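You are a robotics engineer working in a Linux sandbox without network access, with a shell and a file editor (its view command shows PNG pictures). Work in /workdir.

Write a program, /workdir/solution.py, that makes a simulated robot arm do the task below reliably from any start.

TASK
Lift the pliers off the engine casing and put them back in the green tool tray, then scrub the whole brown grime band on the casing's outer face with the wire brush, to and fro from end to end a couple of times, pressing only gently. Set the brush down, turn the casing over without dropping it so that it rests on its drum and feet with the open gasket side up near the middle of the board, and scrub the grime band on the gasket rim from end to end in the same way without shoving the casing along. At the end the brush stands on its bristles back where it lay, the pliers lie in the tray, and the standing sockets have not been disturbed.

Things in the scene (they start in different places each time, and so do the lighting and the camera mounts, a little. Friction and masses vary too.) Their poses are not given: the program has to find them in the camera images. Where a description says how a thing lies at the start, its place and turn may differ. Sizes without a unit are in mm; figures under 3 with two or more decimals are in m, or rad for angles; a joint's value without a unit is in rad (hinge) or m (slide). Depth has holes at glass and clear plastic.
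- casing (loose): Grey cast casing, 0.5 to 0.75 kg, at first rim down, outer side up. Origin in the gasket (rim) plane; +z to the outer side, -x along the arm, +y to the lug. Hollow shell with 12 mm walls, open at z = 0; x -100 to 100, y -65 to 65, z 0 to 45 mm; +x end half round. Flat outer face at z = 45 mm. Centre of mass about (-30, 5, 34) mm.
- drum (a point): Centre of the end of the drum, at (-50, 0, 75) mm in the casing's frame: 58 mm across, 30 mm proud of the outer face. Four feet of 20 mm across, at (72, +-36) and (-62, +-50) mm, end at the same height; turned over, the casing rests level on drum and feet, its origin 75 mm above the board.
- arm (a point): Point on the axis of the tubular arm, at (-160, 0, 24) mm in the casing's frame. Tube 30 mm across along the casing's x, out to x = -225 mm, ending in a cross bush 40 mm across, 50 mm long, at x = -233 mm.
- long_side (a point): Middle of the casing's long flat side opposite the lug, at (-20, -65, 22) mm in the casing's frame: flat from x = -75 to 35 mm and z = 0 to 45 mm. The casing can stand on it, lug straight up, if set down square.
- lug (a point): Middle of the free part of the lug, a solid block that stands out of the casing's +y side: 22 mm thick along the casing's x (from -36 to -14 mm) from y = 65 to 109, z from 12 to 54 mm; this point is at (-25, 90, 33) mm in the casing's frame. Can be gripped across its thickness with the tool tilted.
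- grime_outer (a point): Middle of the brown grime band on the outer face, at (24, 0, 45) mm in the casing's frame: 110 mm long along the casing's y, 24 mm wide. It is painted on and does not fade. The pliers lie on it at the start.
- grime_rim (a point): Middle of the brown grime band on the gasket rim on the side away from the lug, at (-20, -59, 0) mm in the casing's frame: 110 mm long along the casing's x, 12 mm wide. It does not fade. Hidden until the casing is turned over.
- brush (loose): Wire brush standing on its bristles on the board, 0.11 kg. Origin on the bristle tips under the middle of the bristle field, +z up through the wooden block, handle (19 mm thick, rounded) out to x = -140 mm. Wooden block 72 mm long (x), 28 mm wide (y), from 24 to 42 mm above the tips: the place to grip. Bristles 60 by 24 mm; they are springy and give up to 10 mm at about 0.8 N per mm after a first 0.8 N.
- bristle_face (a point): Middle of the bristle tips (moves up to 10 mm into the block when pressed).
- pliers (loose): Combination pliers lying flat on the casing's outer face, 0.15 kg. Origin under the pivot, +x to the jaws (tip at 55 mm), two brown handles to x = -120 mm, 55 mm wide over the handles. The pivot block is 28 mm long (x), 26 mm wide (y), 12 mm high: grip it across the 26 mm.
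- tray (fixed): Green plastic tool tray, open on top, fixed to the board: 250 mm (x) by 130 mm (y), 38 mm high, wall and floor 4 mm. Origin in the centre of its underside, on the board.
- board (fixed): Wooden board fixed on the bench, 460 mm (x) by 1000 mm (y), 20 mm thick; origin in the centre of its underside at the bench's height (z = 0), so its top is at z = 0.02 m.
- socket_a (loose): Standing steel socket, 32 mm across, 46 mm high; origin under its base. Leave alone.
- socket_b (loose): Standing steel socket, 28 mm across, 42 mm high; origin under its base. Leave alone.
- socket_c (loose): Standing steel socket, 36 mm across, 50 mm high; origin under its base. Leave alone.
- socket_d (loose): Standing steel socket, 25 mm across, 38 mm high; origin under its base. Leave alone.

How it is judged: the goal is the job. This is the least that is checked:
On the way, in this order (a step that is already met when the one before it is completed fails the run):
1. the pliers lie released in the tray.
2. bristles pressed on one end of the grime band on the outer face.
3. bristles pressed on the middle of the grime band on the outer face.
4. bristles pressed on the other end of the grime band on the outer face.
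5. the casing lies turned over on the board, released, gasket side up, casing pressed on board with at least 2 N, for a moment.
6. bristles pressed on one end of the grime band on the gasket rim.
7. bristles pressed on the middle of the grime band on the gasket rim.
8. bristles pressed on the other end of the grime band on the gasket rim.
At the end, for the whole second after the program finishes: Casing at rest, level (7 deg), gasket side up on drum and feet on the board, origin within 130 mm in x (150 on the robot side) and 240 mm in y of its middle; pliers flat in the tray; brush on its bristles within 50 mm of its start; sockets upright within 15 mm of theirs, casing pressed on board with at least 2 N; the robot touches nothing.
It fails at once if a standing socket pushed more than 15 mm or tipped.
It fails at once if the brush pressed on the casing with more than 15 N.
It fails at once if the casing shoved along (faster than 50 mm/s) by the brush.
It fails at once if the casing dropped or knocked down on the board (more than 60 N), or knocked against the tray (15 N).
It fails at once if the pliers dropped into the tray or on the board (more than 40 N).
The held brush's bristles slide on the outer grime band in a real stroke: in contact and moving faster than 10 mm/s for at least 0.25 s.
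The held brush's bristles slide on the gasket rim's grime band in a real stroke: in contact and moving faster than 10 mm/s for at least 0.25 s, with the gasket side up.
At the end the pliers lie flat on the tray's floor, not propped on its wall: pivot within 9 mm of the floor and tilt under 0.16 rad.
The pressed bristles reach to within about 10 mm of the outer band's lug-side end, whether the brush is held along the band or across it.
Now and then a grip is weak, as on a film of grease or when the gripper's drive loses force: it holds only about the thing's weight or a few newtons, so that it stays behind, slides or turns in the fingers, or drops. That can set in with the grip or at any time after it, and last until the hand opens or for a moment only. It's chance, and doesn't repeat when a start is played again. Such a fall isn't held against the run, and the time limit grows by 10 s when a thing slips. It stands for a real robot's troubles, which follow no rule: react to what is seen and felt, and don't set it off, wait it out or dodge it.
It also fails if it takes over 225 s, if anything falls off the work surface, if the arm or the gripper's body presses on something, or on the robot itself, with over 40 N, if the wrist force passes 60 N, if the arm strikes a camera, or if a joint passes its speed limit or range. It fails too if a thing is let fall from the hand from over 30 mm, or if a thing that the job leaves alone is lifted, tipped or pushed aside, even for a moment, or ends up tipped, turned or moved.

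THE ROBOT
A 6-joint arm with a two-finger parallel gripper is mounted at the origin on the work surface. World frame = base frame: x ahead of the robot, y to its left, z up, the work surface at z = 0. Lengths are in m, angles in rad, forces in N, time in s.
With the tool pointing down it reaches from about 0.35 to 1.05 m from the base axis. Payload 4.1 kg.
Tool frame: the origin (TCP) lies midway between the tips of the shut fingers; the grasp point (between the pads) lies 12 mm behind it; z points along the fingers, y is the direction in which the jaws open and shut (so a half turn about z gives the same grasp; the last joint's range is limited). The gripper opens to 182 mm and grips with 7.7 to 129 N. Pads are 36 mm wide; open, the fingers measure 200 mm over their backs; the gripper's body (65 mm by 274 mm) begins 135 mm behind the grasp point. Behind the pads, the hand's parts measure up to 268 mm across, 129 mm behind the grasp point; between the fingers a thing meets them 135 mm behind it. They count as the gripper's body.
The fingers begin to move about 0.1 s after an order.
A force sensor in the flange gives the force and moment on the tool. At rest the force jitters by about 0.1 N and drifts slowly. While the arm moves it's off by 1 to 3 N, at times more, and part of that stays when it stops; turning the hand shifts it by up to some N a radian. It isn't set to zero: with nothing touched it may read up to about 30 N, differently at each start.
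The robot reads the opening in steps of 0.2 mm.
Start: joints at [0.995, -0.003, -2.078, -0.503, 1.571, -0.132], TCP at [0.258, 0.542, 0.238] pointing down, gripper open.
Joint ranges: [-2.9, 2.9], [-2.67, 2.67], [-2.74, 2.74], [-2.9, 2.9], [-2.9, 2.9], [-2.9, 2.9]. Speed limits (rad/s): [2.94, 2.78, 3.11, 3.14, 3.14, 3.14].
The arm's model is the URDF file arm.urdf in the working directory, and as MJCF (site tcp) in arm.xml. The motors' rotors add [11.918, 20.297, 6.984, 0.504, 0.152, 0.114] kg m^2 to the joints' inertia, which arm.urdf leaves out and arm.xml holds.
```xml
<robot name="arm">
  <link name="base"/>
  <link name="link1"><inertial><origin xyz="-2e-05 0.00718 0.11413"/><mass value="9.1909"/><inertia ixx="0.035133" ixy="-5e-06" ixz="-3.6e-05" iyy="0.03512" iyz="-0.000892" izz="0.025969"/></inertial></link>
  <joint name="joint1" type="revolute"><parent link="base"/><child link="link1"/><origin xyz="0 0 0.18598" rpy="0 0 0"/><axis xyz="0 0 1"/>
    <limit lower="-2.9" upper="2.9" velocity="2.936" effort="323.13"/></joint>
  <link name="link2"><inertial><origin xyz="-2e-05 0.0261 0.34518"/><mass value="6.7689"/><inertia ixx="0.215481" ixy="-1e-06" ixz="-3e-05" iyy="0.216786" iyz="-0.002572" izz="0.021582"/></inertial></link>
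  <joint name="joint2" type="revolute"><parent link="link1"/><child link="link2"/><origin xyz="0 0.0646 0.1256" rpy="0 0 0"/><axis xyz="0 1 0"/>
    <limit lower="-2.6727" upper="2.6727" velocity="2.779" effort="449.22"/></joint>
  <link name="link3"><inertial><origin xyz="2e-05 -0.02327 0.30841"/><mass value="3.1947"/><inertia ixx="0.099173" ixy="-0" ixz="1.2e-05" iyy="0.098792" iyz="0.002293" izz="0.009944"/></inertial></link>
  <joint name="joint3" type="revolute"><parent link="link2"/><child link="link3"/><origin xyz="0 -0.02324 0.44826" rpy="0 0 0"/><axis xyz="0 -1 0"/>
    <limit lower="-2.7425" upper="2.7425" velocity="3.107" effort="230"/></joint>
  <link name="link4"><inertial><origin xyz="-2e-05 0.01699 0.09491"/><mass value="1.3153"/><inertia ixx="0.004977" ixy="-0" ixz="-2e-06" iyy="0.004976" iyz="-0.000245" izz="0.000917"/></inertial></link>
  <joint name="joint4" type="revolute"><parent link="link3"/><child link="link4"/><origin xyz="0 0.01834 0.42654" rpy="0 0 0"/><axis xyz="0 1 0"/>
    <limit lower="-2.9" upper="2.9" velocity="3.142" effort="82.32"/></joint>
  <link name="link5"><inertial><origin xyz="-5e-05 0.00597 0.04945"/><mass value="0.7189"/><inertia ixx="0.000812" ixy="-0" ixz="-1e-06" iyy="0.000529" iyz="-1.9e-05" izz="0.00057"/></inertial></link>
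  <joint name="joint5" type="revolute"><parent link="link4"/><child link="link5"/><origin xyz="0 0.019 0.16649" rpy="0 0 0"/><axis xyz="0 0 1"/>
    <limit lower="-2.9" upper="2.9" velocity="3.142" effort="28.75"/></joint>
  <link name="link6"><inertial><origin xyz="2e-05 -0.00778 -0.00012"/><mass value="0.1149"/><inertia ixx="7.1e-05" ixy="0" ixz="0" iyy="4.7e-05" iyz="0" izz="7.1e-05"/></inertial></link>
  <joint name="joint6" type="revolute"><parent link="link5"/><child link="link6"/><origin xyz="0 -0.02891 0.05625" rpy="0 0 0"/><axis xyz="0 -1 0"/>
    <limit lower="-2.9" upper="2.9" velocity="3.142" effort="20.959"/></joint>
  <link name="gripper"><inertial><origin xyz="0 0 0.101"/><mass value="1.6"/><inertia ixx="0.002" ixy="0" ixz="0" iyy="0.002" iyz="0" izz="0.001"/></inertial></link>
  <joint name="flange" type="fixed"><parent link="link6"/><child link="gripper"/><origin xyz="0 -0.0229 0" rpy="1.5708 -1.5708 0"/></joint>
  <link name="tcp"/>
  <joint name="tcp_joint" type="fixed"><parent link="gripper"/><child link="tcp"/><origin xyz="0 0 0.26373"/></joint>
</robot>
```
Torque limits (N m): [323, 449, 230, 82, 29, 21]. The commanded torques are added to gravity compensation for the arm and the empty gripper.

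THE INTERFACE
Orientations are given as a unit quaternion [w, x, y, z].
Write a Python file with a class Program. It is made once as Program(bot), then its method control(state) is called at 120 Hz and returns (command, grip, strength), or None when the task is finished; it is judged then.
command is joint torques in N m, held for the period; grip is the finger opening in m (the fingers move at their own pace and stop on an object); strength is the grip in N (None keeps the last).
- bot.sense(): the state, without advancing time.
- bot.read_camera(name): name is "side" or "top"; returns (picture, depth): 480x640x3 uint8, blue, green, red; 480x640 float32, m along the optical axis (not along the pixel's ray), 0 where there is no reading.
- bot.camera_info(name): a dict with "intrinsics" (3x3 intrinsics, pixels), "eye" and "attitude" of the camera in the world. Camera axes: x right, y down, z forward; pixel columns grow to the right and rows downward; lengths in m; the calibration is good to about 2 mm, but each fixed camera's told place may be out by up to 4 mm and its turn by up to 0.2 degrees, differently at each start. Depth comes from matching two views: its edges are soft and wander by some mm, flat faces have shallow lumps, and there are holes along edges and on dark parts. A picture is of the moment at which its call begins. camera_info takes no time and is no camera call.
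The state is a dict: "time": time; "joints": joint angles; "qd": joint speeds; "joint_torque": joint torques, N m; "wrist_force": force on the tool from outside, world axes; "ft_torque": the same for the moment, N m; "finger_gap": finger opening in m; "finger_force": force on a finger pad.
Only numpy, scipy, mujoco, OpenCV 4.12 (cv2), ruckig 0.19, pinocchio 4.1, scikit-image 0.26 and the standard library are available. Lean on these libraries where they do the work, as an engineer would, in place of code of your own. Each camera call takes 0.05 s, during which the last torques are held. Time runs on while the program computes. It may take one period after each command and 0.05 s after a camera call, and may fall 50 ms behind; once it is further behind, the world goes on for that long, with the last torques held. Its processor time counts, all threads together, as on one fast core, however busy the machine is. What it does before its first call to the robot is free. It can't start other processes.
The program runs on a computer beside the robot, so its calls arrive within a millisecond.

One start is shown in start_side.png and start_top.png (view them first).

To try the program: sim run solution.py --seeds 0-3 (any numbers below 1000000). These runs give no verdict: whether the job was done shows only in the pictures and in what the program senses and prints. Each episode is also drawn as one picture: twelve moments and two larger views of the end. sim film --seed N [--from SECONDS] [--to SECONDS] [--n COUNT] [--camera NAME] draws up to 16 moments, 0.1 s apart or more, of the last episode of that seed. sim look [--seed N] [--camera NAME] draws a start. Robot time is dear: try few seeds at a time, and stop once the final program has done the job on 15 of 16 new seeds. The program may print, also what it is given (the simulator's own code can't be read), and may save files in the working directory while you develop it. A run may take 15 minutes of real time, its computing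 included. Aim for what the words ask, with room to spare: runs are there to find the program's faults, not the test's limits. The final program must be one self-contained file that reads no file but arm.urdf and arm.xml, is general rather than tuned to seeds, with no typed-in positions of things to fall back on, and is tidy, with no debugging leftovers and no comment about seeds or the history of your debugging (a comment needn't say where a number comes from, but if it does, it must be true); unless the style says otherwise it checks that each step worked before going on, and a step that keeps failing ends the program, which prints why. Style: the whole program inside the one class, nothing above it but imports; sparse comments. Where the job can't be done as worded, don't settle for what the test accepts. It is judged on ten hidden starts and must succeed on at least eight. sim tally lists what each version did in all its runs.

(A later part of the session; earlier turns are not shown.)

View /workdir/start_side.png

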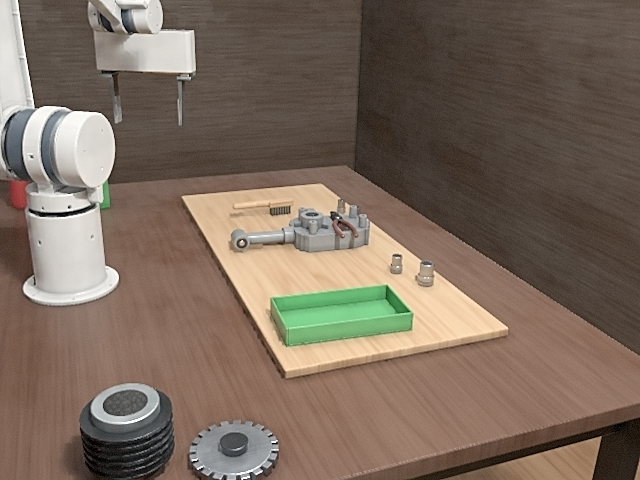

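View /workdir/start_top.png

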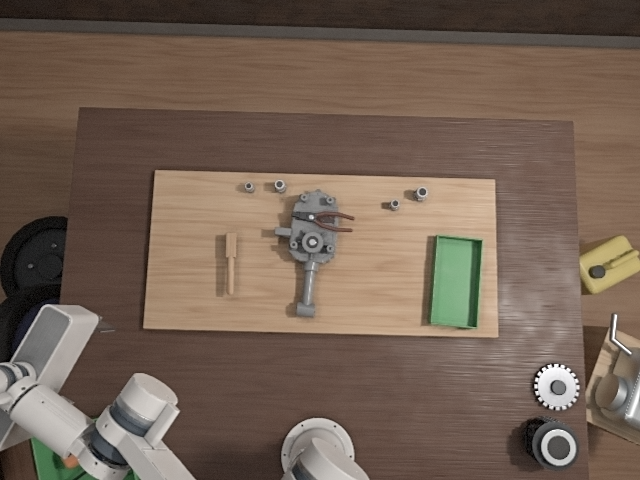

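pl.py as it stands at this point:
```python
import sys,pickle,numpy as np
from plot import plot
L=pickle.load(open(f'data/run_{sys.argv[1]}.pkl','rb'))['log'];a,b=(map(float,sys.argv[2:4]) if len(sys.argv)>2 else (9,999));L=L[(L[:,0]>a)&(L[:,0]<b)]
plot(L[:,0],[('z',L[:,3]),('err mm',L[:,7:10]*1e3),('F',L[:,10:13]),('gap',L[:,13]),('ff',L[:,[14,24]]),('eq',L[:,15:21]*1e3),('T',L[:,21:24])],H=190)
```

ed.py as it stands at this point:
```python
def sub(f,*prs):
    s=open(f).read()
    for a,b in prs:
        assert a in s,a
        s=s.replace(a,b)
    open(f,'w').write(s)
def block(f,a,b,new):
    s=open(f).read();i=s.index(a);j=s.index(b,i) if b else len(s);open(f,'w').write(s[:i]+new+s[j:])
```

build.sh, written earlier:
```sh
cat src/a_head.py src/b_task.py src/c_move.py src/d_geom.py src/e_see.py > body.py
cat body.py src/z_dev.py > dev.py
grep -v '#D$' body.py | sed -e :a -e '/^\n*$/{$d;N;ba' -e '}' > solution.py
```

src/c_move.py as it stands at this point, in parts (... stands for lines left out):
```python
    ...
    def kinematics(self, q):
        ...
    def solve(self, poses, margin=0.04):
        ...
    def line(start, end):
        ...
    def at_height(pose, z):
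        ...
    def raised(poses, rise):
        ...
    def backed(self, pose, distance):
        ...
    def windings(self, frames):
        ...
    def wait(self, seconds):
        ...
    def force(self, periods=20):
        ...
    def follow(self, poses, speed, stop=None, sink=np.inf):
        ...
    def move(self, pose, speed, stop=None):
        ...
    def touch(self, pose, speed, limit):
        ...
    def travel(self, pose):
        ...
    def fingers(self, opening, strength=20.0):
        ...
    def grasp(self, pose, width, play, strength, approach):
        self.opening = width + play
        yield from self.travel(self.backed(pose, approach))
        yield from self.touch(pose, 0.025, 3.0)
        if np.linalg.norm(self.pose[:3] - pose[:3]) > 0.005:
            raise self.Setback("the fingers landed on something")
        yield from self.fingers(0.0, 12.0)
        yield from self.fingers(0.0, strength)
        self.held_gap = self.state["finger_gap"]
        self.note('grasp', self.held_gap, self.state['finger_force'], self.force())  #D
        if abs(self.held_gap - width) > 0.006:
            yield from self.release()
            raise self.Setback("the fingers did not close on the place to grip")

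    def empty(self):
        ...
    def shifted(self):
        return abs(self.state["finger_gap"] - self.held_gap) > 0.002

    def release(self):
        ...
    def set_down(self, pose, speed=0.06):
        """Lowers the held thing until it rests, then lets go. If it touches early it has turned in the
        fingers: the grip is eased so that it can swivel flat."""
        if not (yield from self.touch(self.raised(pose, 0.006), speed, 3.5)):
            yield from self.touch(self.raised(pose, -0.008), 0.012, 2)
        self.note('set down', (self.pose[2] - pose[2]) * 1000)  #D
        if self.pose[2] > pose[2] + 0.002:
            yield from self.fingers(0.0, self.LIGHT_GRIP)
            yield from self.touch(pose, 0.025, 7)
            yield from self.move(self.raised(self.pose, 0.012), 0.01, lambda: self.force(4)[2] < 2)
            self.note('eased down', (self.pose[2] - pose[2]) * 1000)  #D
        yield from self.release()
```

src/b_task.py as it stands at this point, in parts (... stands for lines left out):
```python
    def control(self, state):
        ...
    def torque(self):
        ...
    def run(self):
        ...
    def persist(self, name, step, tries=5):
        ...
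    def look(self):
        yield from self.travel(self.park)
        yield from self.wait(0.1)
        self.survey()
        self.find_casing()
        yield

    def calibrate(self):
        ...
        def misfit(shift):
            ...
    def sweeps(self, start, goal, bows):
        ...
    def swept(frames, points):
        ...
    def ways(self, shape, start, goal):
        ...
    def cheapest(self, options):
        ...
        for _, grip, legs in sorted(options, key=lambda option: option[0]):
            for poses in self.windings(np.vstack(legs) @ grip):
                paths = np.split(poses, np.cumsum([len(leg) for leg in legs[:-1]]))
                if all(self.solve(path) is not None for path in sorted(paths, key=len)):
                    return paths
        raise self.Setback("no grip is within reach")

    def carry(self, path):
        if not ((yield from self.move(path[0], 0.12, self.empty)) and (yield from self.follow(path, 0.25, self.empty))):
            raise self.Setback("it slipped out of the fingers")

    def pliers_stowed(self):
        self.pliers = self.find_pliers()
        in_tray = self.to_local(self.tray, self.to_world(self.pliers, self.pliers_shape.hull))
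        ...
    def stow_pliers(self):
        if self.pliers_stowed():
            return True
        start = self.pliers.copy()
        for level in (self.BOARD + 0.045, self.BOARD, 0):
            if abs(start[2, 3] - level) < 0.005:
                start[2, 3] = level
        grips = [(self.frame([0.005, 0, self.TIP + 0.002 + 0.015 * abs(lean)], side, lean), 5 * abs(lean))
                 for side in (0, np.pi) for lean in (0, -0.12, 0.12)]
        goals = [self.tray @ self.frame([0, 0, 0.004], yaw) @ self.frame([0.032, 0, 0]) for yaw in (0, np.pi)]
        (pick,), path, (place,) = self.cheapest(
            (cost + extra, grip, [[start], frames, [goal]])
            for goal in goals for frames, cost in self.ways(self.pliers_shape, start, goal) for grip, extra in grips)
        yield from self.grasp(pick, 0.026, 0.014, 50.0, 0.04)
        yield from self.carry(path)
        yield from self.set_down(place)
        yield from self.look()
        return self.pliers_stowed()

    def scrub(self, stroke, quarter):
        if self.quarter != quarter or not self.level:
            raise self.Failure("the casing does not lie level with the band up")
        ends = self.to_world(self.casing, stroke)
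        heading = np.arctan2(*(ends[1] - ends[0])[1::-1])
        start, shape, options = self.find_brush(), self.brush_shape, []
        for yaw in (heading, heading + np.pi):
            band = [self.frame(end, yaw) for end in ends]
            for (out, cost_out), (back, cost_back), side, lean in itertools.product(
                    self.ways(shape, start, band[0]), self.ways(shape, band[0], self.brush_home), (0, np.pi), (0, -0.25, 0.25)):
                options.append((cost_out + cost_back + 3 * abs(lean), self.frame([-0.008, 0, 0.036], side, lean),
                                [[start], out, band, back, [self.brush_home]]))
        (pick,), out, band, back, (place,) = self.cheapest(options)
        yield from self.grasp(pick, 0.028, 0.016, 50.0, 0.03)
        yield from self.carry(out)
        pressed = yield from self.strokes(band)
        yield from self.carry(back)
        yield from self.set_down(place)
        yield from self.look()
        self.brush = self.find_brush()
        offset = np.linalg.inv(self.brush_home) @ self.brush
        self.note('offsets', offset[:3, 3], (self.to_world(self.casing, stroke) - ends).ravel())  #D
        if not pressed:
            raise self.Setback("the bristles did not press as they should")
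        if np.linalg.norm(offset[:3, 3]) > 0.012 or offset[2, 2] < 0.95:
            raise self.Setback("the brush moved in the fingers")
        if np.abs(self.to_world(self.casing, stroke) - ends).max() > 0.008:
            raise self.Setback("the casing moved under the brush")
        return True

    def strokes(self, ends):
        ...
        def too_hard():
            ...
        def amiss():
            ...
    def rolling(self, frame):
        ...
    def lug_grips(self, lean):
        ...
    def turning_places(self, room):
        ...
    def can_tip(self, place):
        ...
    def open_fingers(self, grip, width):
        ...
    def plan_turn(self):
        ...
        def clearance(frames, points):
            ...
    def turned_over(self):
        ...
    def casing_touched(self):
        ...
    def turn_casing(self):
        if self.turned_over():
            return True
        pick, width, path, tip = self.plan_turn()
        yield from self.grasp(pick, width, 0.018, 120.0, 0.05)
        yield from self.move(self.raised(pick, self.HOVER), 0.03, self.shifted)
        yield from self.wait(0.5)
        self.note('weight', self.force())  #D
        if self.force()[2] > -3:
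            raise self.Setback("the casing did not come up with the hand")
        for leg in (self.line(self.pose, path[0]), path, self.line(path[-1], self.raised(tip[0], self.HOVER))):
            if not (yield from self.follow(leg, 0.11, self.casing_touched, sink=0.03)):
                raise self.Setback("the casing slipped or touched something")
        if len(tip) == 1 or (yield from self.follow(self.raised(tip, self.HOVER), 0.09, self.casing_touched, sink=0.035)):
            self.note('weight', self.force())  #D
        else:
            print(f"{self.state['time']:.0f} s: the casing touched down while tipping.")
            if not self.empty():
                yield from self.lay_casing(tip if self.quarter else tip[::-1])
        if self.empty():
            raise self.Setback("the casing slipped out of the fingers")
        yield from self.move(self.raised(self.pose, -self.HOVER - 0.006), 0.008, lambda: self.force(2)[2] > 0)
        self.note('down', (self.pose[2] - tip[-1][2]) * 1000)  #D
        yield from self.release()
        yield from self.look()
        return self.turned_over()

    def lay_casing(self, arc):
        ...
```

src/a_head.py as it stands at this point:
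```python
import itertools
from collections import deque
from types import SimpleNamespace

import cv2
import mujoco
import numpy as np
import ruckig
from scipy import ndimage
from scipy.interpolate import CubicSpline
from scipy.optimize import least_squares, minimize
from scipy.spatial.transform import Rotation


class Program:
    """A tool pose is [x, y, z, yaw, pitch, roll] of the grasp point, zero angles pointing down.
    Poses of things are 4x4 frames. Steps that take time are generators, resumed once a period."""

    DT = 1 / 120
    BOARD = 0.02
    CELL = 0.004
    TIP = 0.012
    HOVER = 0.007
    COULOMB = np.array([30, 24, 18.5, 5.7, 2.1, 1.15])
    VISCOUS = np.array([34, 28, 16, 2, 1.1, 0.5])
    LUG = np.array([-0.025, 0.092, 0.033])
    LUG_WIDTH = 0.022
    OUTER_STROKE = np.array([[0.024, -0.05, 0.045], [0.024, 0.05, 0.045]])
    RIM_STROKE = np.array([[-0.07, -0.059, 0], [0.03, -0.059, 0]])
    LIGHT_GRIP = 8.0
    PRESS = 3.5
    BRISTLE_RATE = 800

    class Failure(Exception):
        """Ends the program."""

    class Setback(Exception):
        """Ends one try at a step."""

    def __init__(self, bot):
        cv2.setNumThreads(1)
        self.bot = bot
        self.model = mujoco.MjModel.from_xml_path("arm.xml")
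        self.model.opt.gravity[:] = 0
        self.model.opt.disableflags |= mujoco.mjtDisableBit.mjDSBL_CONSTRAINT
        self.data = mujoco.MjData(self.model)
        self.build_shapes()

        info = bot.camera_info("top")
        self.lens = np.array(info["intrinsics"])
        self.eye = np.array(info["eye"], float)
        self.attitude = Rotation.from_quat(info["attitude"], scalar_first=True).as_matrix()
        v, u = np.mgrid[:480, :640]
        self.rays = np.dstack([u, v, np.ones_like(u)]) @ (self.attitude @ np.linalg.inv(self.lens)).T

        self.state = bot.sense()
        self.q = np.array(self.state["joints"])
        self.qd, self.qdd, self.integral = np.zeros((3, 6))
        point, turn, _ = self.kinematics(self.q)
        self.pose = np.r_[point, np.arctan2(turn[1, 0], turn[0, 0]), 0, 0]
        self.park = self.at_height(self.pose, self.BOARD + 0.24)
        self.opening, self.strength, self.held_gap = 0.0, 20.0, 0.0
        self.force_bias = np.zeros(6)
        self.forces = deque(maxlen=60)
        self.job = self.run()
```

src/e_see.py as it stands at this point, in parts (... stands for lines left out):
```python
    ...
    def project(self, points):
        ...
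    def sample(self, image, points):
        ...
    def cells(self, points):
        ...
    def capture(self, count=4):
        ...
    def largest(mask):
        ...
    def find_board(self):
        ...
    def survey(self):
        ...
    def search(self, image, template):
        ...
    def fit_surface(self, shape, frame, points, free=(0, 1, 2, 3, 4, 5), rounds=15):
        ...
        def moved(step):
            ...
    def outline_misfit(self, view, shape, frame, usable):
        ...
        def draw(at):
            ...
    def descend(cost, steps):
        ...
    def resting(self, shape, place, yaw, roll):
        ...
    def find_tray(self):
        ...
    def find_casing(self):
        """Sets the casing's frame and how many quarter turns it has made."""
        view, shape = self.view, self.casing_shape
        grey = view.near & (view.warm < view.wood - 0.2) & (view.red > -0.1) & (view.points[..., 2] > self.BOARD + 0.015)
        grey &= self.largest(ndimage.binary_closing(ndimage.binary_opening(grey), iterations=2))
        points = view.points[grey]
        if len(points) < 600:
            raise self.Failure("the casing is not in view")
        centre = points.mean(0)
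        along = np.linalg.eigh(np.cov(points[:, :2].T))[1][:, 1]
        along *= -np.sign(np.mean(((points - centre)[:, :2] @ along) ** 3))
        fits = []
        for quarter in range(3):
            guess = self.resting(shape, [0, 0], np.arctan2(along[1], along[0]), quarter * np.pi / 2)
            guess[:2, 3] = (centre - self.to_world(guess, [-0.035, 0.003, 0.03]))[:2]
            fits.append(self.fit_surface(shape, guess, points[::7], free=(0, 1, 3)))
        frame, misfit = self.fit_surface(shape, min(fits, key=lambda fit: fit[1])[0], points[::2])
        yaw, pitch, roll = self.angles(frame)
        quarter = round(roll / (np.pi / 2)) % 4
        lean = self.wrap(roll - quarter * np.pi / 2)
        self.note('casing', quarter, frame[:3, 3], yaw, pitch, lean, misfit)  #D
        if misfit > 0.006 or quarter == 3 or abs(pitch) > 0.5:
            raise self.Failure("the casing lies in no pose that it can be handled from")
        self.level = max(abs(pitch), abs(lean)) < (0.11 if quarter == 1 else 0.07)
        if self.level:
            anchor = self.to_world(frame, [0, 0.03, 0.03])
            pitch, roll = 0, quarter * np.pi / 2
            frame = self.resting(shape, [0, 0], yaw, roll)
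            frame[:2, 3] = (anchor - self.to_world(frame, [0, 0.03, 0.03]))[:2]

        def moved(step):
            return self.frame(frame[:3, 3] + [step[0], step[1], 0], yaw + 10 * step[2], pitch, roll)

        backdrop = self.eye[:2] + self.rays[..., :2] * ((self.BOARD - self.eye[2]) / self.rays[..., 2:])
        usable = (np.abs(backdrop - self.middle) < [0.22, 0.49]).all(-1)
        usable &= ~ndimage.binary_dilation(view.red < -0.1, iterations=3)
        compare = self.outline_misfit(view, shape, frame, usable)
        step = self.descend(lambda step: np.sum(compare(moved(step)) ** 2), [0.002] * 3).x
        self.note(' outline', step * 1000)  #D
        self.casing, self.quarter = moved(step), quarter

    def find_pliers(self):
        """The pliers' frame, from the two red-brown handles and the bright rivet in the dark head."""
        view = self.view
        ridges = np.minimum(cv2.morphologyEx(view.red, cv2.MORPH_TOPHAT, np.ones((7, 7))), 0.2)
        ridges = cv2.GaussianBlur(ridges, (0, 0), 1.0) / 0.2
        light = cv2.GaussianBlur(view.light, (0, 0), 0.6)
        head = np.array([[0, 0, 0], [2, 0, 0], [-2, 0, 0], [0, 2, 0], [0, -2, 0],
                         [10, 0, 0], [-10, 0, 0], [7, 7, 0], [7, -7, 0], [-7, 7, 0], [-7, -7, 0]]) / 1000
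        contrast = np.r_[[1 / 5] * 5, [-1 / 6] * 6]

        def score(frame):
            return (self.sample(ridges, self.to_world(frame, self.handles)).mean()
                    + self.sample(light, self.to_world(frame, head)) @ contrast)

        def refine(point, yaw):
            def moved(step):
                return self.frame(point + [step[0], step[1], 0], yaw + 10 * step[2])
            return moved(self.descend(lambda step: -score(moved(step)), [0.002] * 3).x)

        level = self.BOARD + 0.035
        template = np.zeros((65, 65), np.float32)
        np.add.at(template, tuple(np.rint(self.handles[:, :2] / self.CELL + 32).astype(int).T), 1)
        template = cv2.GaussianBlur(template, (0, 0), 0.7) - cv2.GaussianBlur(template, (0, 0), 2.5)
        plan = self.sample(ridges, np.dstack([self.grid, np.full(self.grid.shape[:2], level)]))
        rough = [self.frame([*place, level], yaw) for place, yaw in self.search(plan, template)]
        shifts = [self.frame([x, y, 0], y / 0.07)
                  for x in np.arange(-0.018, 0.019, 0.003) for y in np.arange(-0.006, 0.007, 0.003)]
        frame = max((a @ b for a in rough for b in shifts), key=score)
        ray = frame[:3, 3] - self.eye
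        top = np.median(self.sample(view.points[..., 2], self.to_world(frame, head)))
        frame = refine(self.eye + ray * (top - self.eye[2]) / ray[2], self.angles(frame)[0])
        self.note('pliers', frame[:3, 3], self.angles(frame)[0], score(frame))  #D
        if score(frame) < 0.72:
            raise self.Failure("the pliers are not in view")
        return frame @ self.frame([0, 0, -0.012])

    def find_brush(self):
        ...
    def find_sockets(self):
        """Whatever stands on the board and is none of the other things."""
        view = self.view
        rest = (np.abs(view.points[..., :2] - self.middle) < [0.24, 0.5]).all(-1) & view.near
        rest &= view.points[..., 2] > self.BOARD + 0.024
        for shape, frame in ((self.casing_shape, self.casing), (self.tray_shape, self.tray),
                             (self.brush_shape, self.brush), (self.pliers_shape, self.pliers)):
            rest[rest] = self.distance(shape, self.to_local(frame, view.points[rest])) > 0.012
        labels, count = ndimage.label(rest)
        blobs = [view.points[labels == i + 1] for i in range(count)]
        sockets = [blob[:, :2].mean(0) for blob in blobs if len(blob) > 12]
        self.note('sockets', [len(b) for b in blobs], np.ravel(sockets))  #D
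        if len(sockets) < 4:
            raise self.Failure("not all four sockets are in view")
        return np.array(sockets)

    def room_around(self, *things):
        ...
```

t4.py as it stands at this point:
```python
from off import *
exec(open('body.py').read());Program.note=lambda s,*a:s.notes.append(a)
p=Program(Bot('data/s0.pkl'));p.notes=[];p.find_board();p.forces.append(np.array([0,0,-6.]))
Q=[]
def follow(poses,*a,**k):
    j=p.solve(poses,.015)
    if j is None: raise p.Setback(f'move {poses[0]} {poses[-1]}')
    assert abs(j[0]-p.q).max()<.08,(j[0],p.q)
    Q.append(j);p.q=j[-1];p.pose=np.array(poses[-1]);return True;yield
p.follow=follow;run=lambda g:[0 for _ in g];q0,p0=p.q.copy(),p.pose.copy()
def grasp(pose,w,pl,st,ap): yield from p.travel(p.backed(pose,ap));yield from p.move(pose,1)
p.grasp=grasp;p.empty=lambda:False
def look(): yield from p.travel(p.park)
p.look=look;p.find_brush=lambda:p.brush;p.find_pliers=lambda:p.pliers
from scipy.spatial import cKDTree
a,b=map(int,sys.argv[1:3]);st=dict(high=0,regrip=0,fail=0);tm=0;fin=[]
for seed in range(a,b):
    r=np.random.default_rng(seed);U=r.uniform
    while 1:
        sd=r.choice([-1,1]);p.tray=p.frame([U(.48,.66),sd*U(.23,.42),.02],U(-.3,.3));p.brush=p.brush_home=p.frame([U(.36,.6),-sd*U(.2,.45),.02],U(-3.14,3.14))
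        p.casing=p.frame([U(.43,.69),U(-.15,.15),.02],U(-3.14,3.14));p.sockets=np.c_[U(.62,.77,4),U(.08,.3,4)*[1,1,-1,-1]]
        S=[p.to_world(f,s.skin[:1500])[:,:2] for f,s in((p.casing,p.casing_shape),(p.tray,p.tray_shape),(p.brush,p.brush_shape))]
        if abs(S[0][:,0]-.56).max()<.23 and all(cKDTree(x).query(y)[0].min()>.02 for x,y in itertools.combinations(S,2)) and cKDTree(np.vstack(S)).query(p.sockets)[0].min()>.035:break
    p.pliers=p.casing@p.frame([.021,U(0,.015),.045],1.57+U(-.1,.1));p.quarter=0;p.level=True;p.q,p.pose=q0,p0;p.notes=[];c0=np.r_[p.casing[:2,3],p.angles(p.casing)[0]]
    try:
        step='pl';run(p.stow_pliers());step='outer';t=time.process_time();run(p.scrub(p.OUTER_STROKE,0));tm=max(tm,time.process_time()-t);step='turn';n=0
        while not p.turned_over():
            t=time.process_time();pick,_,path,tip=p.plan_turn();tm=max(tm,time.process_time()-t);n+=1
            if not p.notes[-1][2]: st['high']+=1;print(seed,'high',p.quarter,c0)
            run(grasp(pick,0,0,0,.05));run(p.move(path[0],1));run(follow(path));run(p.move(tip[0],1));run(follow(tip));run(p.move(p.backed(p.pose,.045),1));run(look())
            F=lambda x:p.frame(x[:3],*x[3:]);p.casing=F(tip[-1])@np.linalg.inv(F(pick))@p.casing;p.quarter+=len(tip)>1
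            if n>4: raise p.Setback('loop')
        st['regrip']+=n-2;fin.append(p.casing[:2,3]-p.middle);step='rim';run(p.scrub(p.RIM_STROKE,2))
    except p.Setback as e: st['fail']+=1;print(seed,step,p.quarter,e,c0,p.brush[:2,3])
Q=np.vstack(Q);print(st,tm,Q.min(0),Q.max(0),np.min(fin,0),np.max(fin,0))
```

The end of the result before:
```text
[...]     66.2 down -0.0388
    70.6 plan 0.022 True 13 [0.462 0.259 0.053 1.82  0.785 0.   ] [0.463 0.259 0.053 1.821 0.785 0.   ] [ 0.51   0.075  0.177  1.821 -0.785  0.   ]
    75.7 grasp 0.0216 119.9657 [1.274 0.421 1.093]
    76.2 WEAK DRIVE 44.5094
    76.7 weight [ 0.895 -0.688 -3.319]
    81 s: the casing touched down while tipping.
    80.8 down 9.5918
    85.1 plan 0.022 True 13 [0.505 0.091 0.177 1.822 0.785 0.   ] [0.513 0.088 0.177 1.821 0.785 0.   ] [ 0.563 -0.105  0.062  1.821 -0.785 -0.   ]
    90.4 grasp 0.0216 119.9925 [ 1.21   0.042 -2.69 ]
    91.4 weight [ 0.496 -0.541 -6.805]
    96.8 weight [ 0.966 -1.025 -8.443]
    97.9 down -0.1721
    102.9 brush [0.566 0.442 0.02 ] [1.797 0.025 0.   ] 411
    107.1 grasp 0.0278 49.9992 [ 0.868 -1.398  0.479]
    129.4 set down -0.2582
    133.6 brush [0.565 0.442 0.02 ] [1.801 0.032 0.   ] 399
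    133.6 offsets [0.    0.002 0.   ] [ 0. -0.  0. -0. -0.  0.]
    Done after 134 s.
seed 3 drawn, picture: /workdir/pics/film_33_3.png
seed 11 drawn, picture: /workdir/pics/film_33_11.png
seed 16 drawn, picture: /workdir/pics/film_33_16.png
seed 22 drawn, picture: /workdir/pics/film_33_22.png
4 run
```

```bash
cd /workdir; python pl.py 16041 75 83; sim film --seed 22 --from 79 --to 82.5 --n 12 --camera side; sim film --seed 16 --from 68 --to 100 --n 12 --camera side
```

View /workdir/m.png

View /workdir/pics/part_2_22.png

```text
picture: /workdir/pics/part_2_22.png
picture: /workdir/pics/part_3_16.png
```

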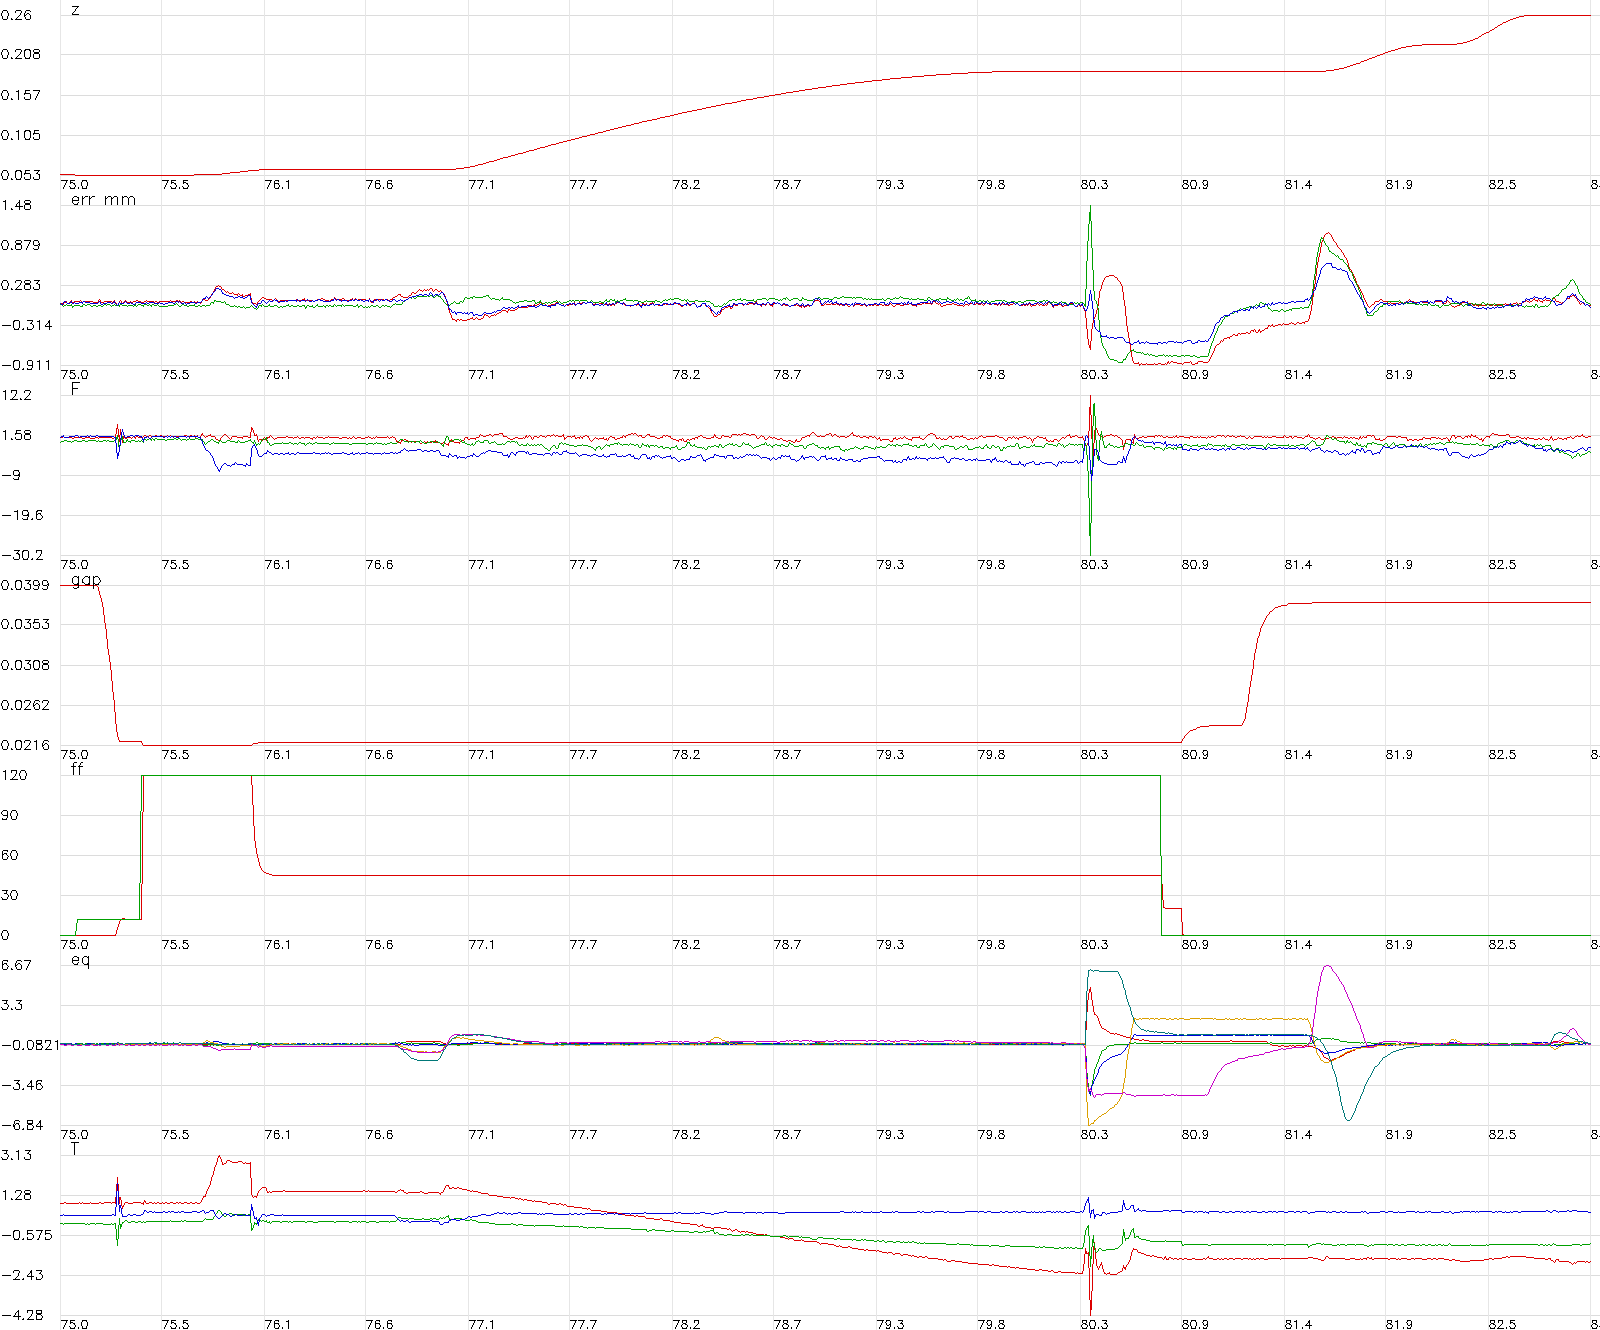

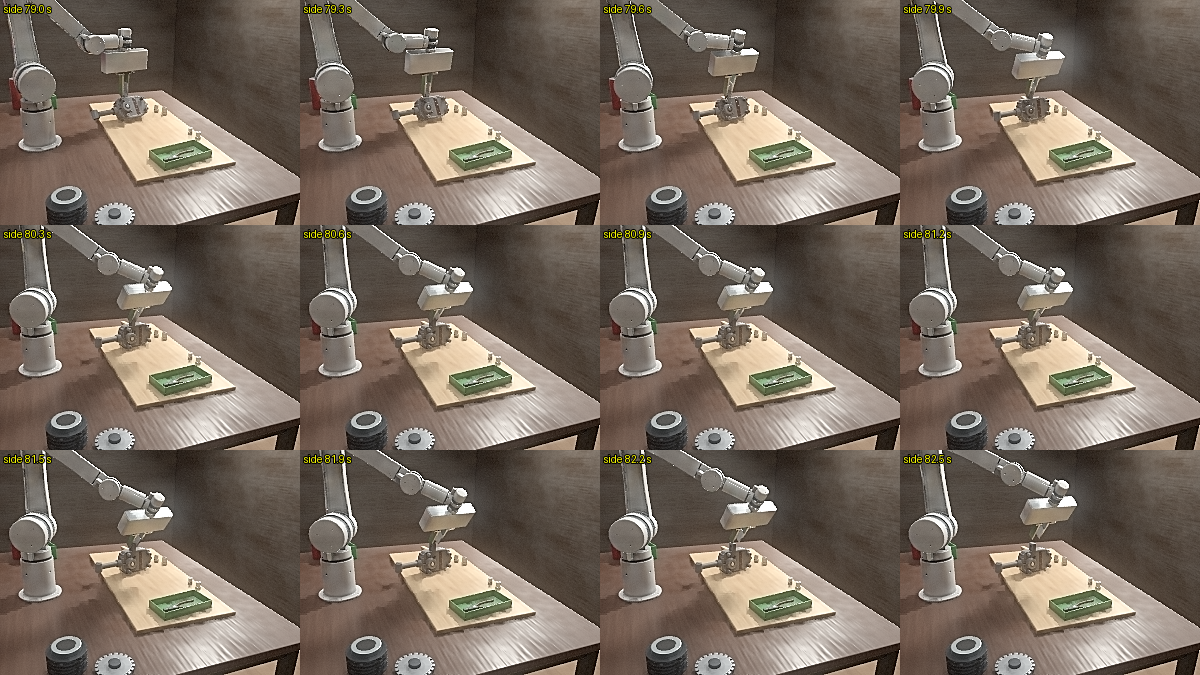

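```bash
cd /workdir; sed -i 's/shifted/slipping/g' src/*.py; python - <<'E'
from ed import *
sub('src/c_move.py',("""        return abs(self.state["finger_gap"] - self.held_gap) > 0.002""","""        return abs(self.state["finger_gap"] - self.held_gap) > 0.002 or self.state["finger_force"] < 0.5 * self.strength"""),
("            yield from self.touch(pose, 0.025, 7)\n","            yield from self.move(pose, 0.02, lambda: self.force(2)[2] > 5.5)\n"),
("        yield from self.fingers(0.0, 12.0)\n","        yield from self.wait(0.1)\n        self.unloaded = min(self.force(10)[2], 1.5)\n        yield from self.fingers(0.0, 12.0)\n"))
sub('src/a_head.py',("self.held_gap = 0.0, 20.0, 0.0","self.held_gap, self.unloaded = 0.0, 20.0, 0.0, 0.0"))
f='src/b_task.py'
sub(f,("        if self.force()[2] > -3:","        if self.unloaded - self.force()[2] < 3.5 or self.slipping():"),
("self.note('weight', self.force())  #D\n        if self.unl","self.note('weight', self.unloaded - self.force()[2])  #D\n        if self.unl"),
("                or np.linalg.norm(now - before) > 7 or self.slipping())","                or np.linalg.norm(now - before) > 7 or self.empty())"),
("leg, 0.11, self.casing_touched, sink","leg, 0.11, lambda: self.casing_touched() or self.slipping(), sink"),
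("    def carry(self, path):\n",'''    def lift(self, pose):
        """Raises the thing just grasped, and puts it straight back if it is felt to slip."""
        pick = self.pose
        yield from self.move(pose, 0.12, lambda: self.pose[2] > pick[2] + 0.002 and self.slipping())
        if self.slipping():
            if not self.empty():
                yield from self.set_down(pick)
            raise self.Setback("it slipped as it was lifted")

    def carry(self, path):
'''),
("        yield from self.carry(path)\n","        yield from self.lift(path[0])\n        yield from self.carry(path)\n"),
("""        yield from self.carry(out)
        pressed = yield from self.strokes(band)
        yield from self.carry(back)
""","""        yield from self.lift(out[0])
        yield from self.carry(out)
        pressed = yield from self.strokes(band)
        if self.slipping() and not self.empty():
            # A failing grip is not trusted with the way home: the brush is stood on the band for a new one.
            middle = band.mean(0)
            yield from self.move(self.at_height(middle, self.pose[2] + 0.003), 0.04, lambda: np.linalg.norm(self.force(2)) > 8)
            yield from self.set_down(self.at_height(self.pose, middle[2]), 0.025)
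            raise self.Setback("the grip on the brush gave way")
        yield from self.carry(back)
"""))
f='src/e_see.py'
block(f,"        labels, count = ndimage.label(rest)",None,'''        labels, _ = ndimage.label(rest)
        self.note('sockets', sorted(np.bincount(labels.ravel()).tolist())[-6:-1])  #D
        return view.points[rest & (np.bincount(labels.ravel())[labels] > 12)]

    def room_around(self, *things):
        """A map of the distance to the nearest socket or other given (shape, frame)."""
        free = np.ones(self.grid.shape[:2], bool)
        for points in (self.sockets, *(self.to_world(frame, shape.skin) for shape, frame in things)):
            free[self.cells(points)] = False
        return ndimage.distance_transform_edt(free) * self.CELL - 0.002
''')
sub(f,("(0.11 if quarter == 1 else 0.07)","0.1"),("score(frame) < 0.72","score(frame) < 0.68"),("Whatever stands on the board","Points on whatever stands on the board"))
sub('t4.py',("    p.pliers=p.casing@","    an=np.linspace(0,6.3,40);p.sockets=np.vstack([c+rr*np.c_[np.cos(an),np.sin(an)] for c in p.sockets for rr in(.004,.008,.012,.016)])\n    p.pliers=p.casing@"),("p.empty=lambda:False","p.slipping=p.empty=lambda:False"))
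E
sh build.sh; for i in 0 1 2 3; do OMP_NUM_THREADS=1 python t4.py ${i}00 ${i}60 > t4_$i.txt 2>&1 & done; wait; cat t4_?.txt
python - <<'E'
import glob,pickle,numpy as np,cv2
from scipy import ndimage
for f in glob.glob('data/run_*'):
    L=pickle.load(open(f,'rb'))['log'];lab,n=ndimage.label(ndimage.binary_erosion(L[:,24]>40,iterations=25));print(f,[round(float((L[lab==i+1,14]/L[lab==i+1,24]).min()),2) for i in range(n)])
for f in open('l.txt'):
    c=np.log(cv2.GaussianBlur(cv2.imread(f.strip())[190:320,170:480]+8.,(0,0),.8));w=c[...,2]-c[...,0];r=c[...,2]-c[...,1];m=np.median(w[r>.08]);print('%.2f %.2f %.2f |'%(m,np.median(w[(w<m-.15)&(r>-.08)]),np.percentile(r,3)),end=' ')
E
cat > faults.py <<'E'
FAULTS={'96481':[(1,.25,'weak',99),(3,.5,'weak',99),(4,9,'weak',99),(6,1.5,'weak',99)],'96481skip':['rim'],
'55788':[(1,1.95,'drop',.6)],'55788skip':['outer','turn','rim'],'30257':[(1,1.0,'loose',.085)],'30257skip':['outer','turn','rim'],'17460':[(1,1.5,'loose',.075)],'17460skip':['pliers'],'17460stop':1}
E
sed -i "s/,'17460':.*}/,'17460':[(1,.6,'drop',.5),(3,1.5,'loose',.07)],'17460skip':['turn','rim']}/" faults.py
rm data/v_*; sim run dev.py --seeds 11,8,7,6 > o.txt; grep -v -E "outline|ends|==| casing [0-9]|press [34]|calib" o.txt
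```

```text
{'high': 0, 'regrip': 13, 'fail': 0} 0.3703988599999999 [-1.1815 -0.5362 -2.7031 -2.0317  0.6931 -2.85  ] [ 0.9945  1.0046 -0.6918  0.6859  2.3562  2.8542] [-0.11   -0.1521] [0.03  0.115]
107 high 0 [ 0.5029 -0.1109  2.0441]
{'high': 1, 'regrip': 21, 'fail': 0} 0.39478150000000056 [-1.0227 -0.514  -2.7059 -1.568   0.7224 -2.8566] [ 0.9945  1.0966 -0.5012  0.747   2.3562  2.8555] [-0.11  -0.115] [0.03 0.09]
217 high 1 [ 0.49    0.0953 -1.8334]
{'high': 1, 'regrip': 22, 'fail': 0} 0.43415059999999883 [-1.2691 -0.5362 -2.7019 -1.7107  0.6428 -2.8441] [ 0.9945  0.989  -0.7217  0.6791  2.3539  2.8513] [-0.11   -0.1476] [0.01  0.115]
315 high 0 [ 0.5375  0.1464 -2.3309]
{'high': 1, 'regrip': 18, 'fail': 0} 0.3672318300000015 [-0.9527 -0.5362 -2.7044 -2.0755  0.7363 -2.8477] [ 0.9945  1.0026 -0.6926  0.6937  2.3562  2.8542] [-0.1046 -0.14  ] [0.01  0.115]
data/run_16041.pkl [1.0, 1.0, 1.0, 0.37, 1.0, 1.0]
data/run_19521.pkl [0.99, 1.0, 1.0, 1.0, 1.0, 0.0, 1.0]
data/run_90919.pkl [0.0]
data/run_17460.pkl [0.0]
data/run_12848.pkl [0.96, 1.0, 1.0, 1.0, 1.0]
data/run_23160.pkl [0.89, 1.0, 1.0, 0.98, 0.99, 1.0, 1.0]
data/run_30257.pkl [0.0]
data/run_96481.pkl [0.9, 1.0, 1.0, 1.0, 1.0, 1.0]
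data/run_55788.pkl [0.0, 0.92, 1.0, 0.0, 1.0]
data/run_62504.pkl [0.91, 1.0, 1.0, 1.0, 0.99, 1.0, 0.99, 1.0, 1.0]
data/run_53227.pkl [1.0, 1.0, 1.0, 1.0, 1.0, 1.0]
0.31 -0.00 -0.40 | 0.33 0.01 -0.33 | 0.34 0.05 -0.32 | 0.34 0.00 -0.38 | 0.32 -0.00 -0.27 | 0.31 0.04 -0.31 | 0.31 0.01 -0.33 | 0.29 0.03 -0.20 | 0.33 0.01 -0.30 | 0.31 0.04 -0.34 | 0.30 -0.00 -0.35 | 0.33 0.04 -0.23 | 0.32 0.00 -0.38 | 0.33 0.06 -0.18 | 0.29 -0.00 -0.40 | 0.33 0.02 -0.33 | 0.30 0.02 -0.26 | 0.30 0.05 -0.20 | 0.34 0.04 -0.29 | 0.33 0.01 -0.36 | 0.30 0.00 -0.31 | 0.31 0.01 -0.37 | 0.32 0.03 -0.27 | 0.32 -0.00 -0.36 | seed 11: ran (149.78 s, 4.47 s of it while the program computed)
  peaks (forces smoothed over 0.04 s; joint_speed as a share of its limit): {'wrist_N': 10.19, 'joint_speed': 0.55}
  printed:
    key 96481
    5.1 pliers [0.623 0.103 0.077] 0.974 1.3234
    5.1 brush [0.571 0.287 0.021] [-1.221  0.025 -0.   ] 383
    5.1 sockets [5, 44, 67, 88, 108]
    5.1 pliers [0.623 0.103 0.077] 0.974 1.3234
    10.5 grasp 0.026 44.5528 [ 0.316 -0.074  1.844]
    10.7 INJECT weak 99 [0.626 0.107 0.091 0.974 0.    0.   ]
    10.9 WEAK DRIVE 7.0342
    12.5 set down -0.2582
    14 s, putting the pliers in the tray: it slipped as it was lifted.
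    17.7 pliers [0.621 0.104 0.077] 0.993 1.3238
    22.8 grasp 0.026 43.6622 [ 0.679 -0.482  1.299]
    28.5 set down 0.0418
    33.7 pliers [ 0.609 -0.287  0.037] 0.1612 1.6523
    33.7 brush [0.572 0.288 0.02 ] [-1.223  0.021  0.   ] 390
    38.6 grasp 0.0278 49.9858 [-0.746  0.618  0.555]
    39.1 INJECT weak 99 [ 0.569  0.295  0.097 -1.223  0.     0.   ]
    39.3 WEAK DRIVE 7.6985
    41.3 set down -0.1582
    43 s, scrubbing the outer band: it slipped as it was lifted.
    46.6 brush [0.57  0.286 0.021] [-1.236  0.013  0.   ] 386
    51.3 grasp 0.0278 49.9944 [-0.203  0.712  0.296]
    60.3 INJECT weak 99 [0.638 0.119 0.098 1.043 0.    0.   ]
    60.5 WEAK DRIVE 7.697
    63.5 set down -0.2582
    65 s, scrubbing the outer band: the grip on the brush gave way.
    68.8 brush [0.621 0.09  0.065] [1.062 0.01  0.   ] 400
    73.2 grasp 0.0278 49.9969 [-0.453 -0.607  0.551]
    94.8 set down -0.1582
    99.2 brush [0.568 0.289 0.021] [-1.231  0.018  0.   ] 382
    99.2 offsets [-0.003 -0.002  0.   ] [-0.001 -0.     0.    -0.001 -0.     0.   ]
    99.2 plan 0.058 True 1 [0.556 0.125 0.09  1.044 0.    0.   ] [0.48  0.087 0.09  1.821 0.    0.   ] [0.48  0.087 0.09  1.821 0.    0.   ]
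    104.5 grasp 0.0568 119.9992 [-0.327 -0.947  1.689]
    105.5 weight 6.2837
    106.0 INJECT weak 99 [0.536 0.117 0.097 1.227 0.    0.   ]
    106 s, turning the casing over: the casing slipped or touched something.
    106.2 WEAK DRIVE 7.6901
    106.9 set down 59.4618
    107.7 eased down 58.8913
    111.9 plan 0.022 True 13 [ 0.59   0.195  0.053  1.227  0.6   -0.   ] [0.482 0.183 0.053 1.821 0.6   0.   ] [ 0.529 -0.001  0.177  1.821 -0.971  0.   ]
    117.4 grasp 0.0216 119.9946 [ 0.334 -0.401  2.739]
    118.4 weight 6.5853
    123.7 weight [ 0.588 -0.305 -6.755]
    124.8 down 0.2946
    129.5 plan 0.022 True 13 [ 0.527 -0.002  0.177  1.819  0.785  0.   ] [0.513 0.087 0.177 1.821 0.785 0.   ] [ 0.562 -0.106  0.062  1.821 -0.785 -0.   ]
    135.1 grasp 0.0216 119.989 [ 0.216 -0.471 -3.981]
    136.0 weight 6.9431
    142.2 weight [ 0.311 -0.621 -5.945]
    143.3 down 0.0946
    148.3 pliers [ 0.61  -0.287  0.036] 0.163 1.6536
    Done after 148 s.
seed 8: ran (52.09 s, 3.69 s of it while the program computed)
  peaks (forces smoothed over 0.04 s; joint_speed as a share of its limit): {'wrist_N': 25.82, 'joint_speed': 0.55}
  printed:
    key 55788
    5.4 pliers [ 0.582 -0.017  0.079] 0.6169 1.2831
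    5.4 brush [ 0.568 -0.416  0.02 ] [ 0.583  0.023 -0.   ] 416
    5.4 sockets [12, 35, 57, 82, 112]
    5.4 pliers [ 0.582 -0.017  0.079] 0.6169 1.2831
    10.8 grasp 0.0259 46.5684 [-0.682 -0.414  0.752]
    12.7 INJECT drop 0.6 [0.553 0.22  0.129 0.196 0.    0.   ]
    12.9 WEAK DRIVE 0.0
    16.5 set down -2.0582
    20.7 pliers [0.523 0.253 0.033] 0.1015 1.3975
    20.7 pliers [0.523 0.253 0.033] 0.1015 1.3975
    25 s, putting the pliers in the tray: the fingers landed on something.
    28.7 pliers [0.523 0.253 0.033] 0.1006 1.3967
    33 s, putting the pliers in the tray: the fingers landed on something.
    36.5 pliers [0.523 0.253 0.033] 0.0998 1.3997
    41.3 grasp 0.0252 49.6622 [-0.456  0.019 -1.008]
    45.7 set down 5.0365
    46.5 eased down 4.8261
    50.6 pliers [0.529 0.349 0.038] -0.0351 1.7894
    Stopped: the casing or the pliers are no longer where they were put.
seed 7: ran (23.04 s, 1.76 s of it while the program computed)
  peaks (forces smoothed over 0.04 s; joint_speed as a share of its limit): {'wrist_N': 4.67, 'joint_speed': 0.55}
  printed:
    key 30257
    5.0 pliers [0.653 0.095 0.077] 0.837 0.9726
    5.0 brush [0.471 0.371 0.021] [-1.324  0.006 -0.   ] 403
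    5.0 sockets [2, 38, 78, 99, 109]
    5.0 pliers [0.653 0.095 0.077] 0.837 0.9726
    10.3 grasp 0.0257 47.1458 [-0.345  0.537  1.003]
    11.3 INJECT loose 0.085 [0.651 0.091 0.129 0.821 0.    0.   ]
    15.1 set down 9.0025
    16.3 eased down 0.0562
    21.5 pliers [ 0.566 -0.29   0.039] 0.0423 1.6504
    Stopped: the casing or the pliers are no longer where they were put.
seed 6: ran (80.32 s, 2.83 s of it while the program computed)
  peaks (forces smoothed over 0.04 s; joint_speed as a share of its limit): {'wrist_N': 14.33, 'joint_speed': 0.55}
  printed:
    key 17460
    5.1 pliers [ 0.633 -0.155  0.078] 0.8587 0.9543
    5.1 brush [ 0.379 -0.33   0.021] [-2.237  0.021  0.   ] 413
    5.1 sockets [4, 40, 60, 85, 109]
    5.1 pliers [ 0.633 -0.155  0.078] 0.8587 0.9543
    10.6 grasp 0.0257 47.54 [-0.47  -0.077  0.128]
    11.2 INJECT drop 0.5 [ 0.636 -0.151  0.127  0.859 -0.     0.   ]
    11.4 WEAK DRIVE 0.0
    12.5 set down 10.2182
    13.4 eased down 10.2772
    15 s, putting the pliers in the tray: it slipped as it was lifted.
    19.1 pliers [ 0.635 -0.163  0.076] 0.9443 1.0042
    24.6 grasp 0.0257 47.4695 [ 0.116 -0.301 -0.209]
    30.8 set down 0.0418
    34.9 pliers [0.543 0.344 0.036] 0.1455 1.6222
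    34.9 brush [ 0.379 -0.33   0.021] [-2.233  0.018  0.   ] 411
    40.5 grasp 0.0278 49.9806 [0.581 1.078 0.218]
    42.0 INJECT loose 0.07 [ 0.411 -0.307  0.151 -2.235  0.     0.   ]
    42.3 WEAK DRIVE 0.0
    43 s, scrubbing the outer band: it slipped out of the fingers.
    46.9 brush [ 0.451 -0.286  0.02 ] [-2.271  0.019  0.   ] 403
    52.1 grasp 0.0278 49.9937 [ 0.999  1.558 -0.292]
    73.8 set down -0.9582
    79.0 brush [ 0.378 -0.329  0.021] [-2.25   0.018  0.   ] 419
    79.0 offsets [ 0.    -0.001  0.   ] [0.    0.    0.    0.    0.001 0.   ]
    Stopped: the casing or the pliers are no longer where they were put.
seed 6 drawn, picture: /workdir/pics/film_37_6.png
seed 7 drawn, picture: /workdir/pics/film_37_7.png
seed 8 drawn, picture: /workdir/pics/film_37_8.png
seed 11 drawn, picture: /workdir/pics/film_37_11.png
4 run
```

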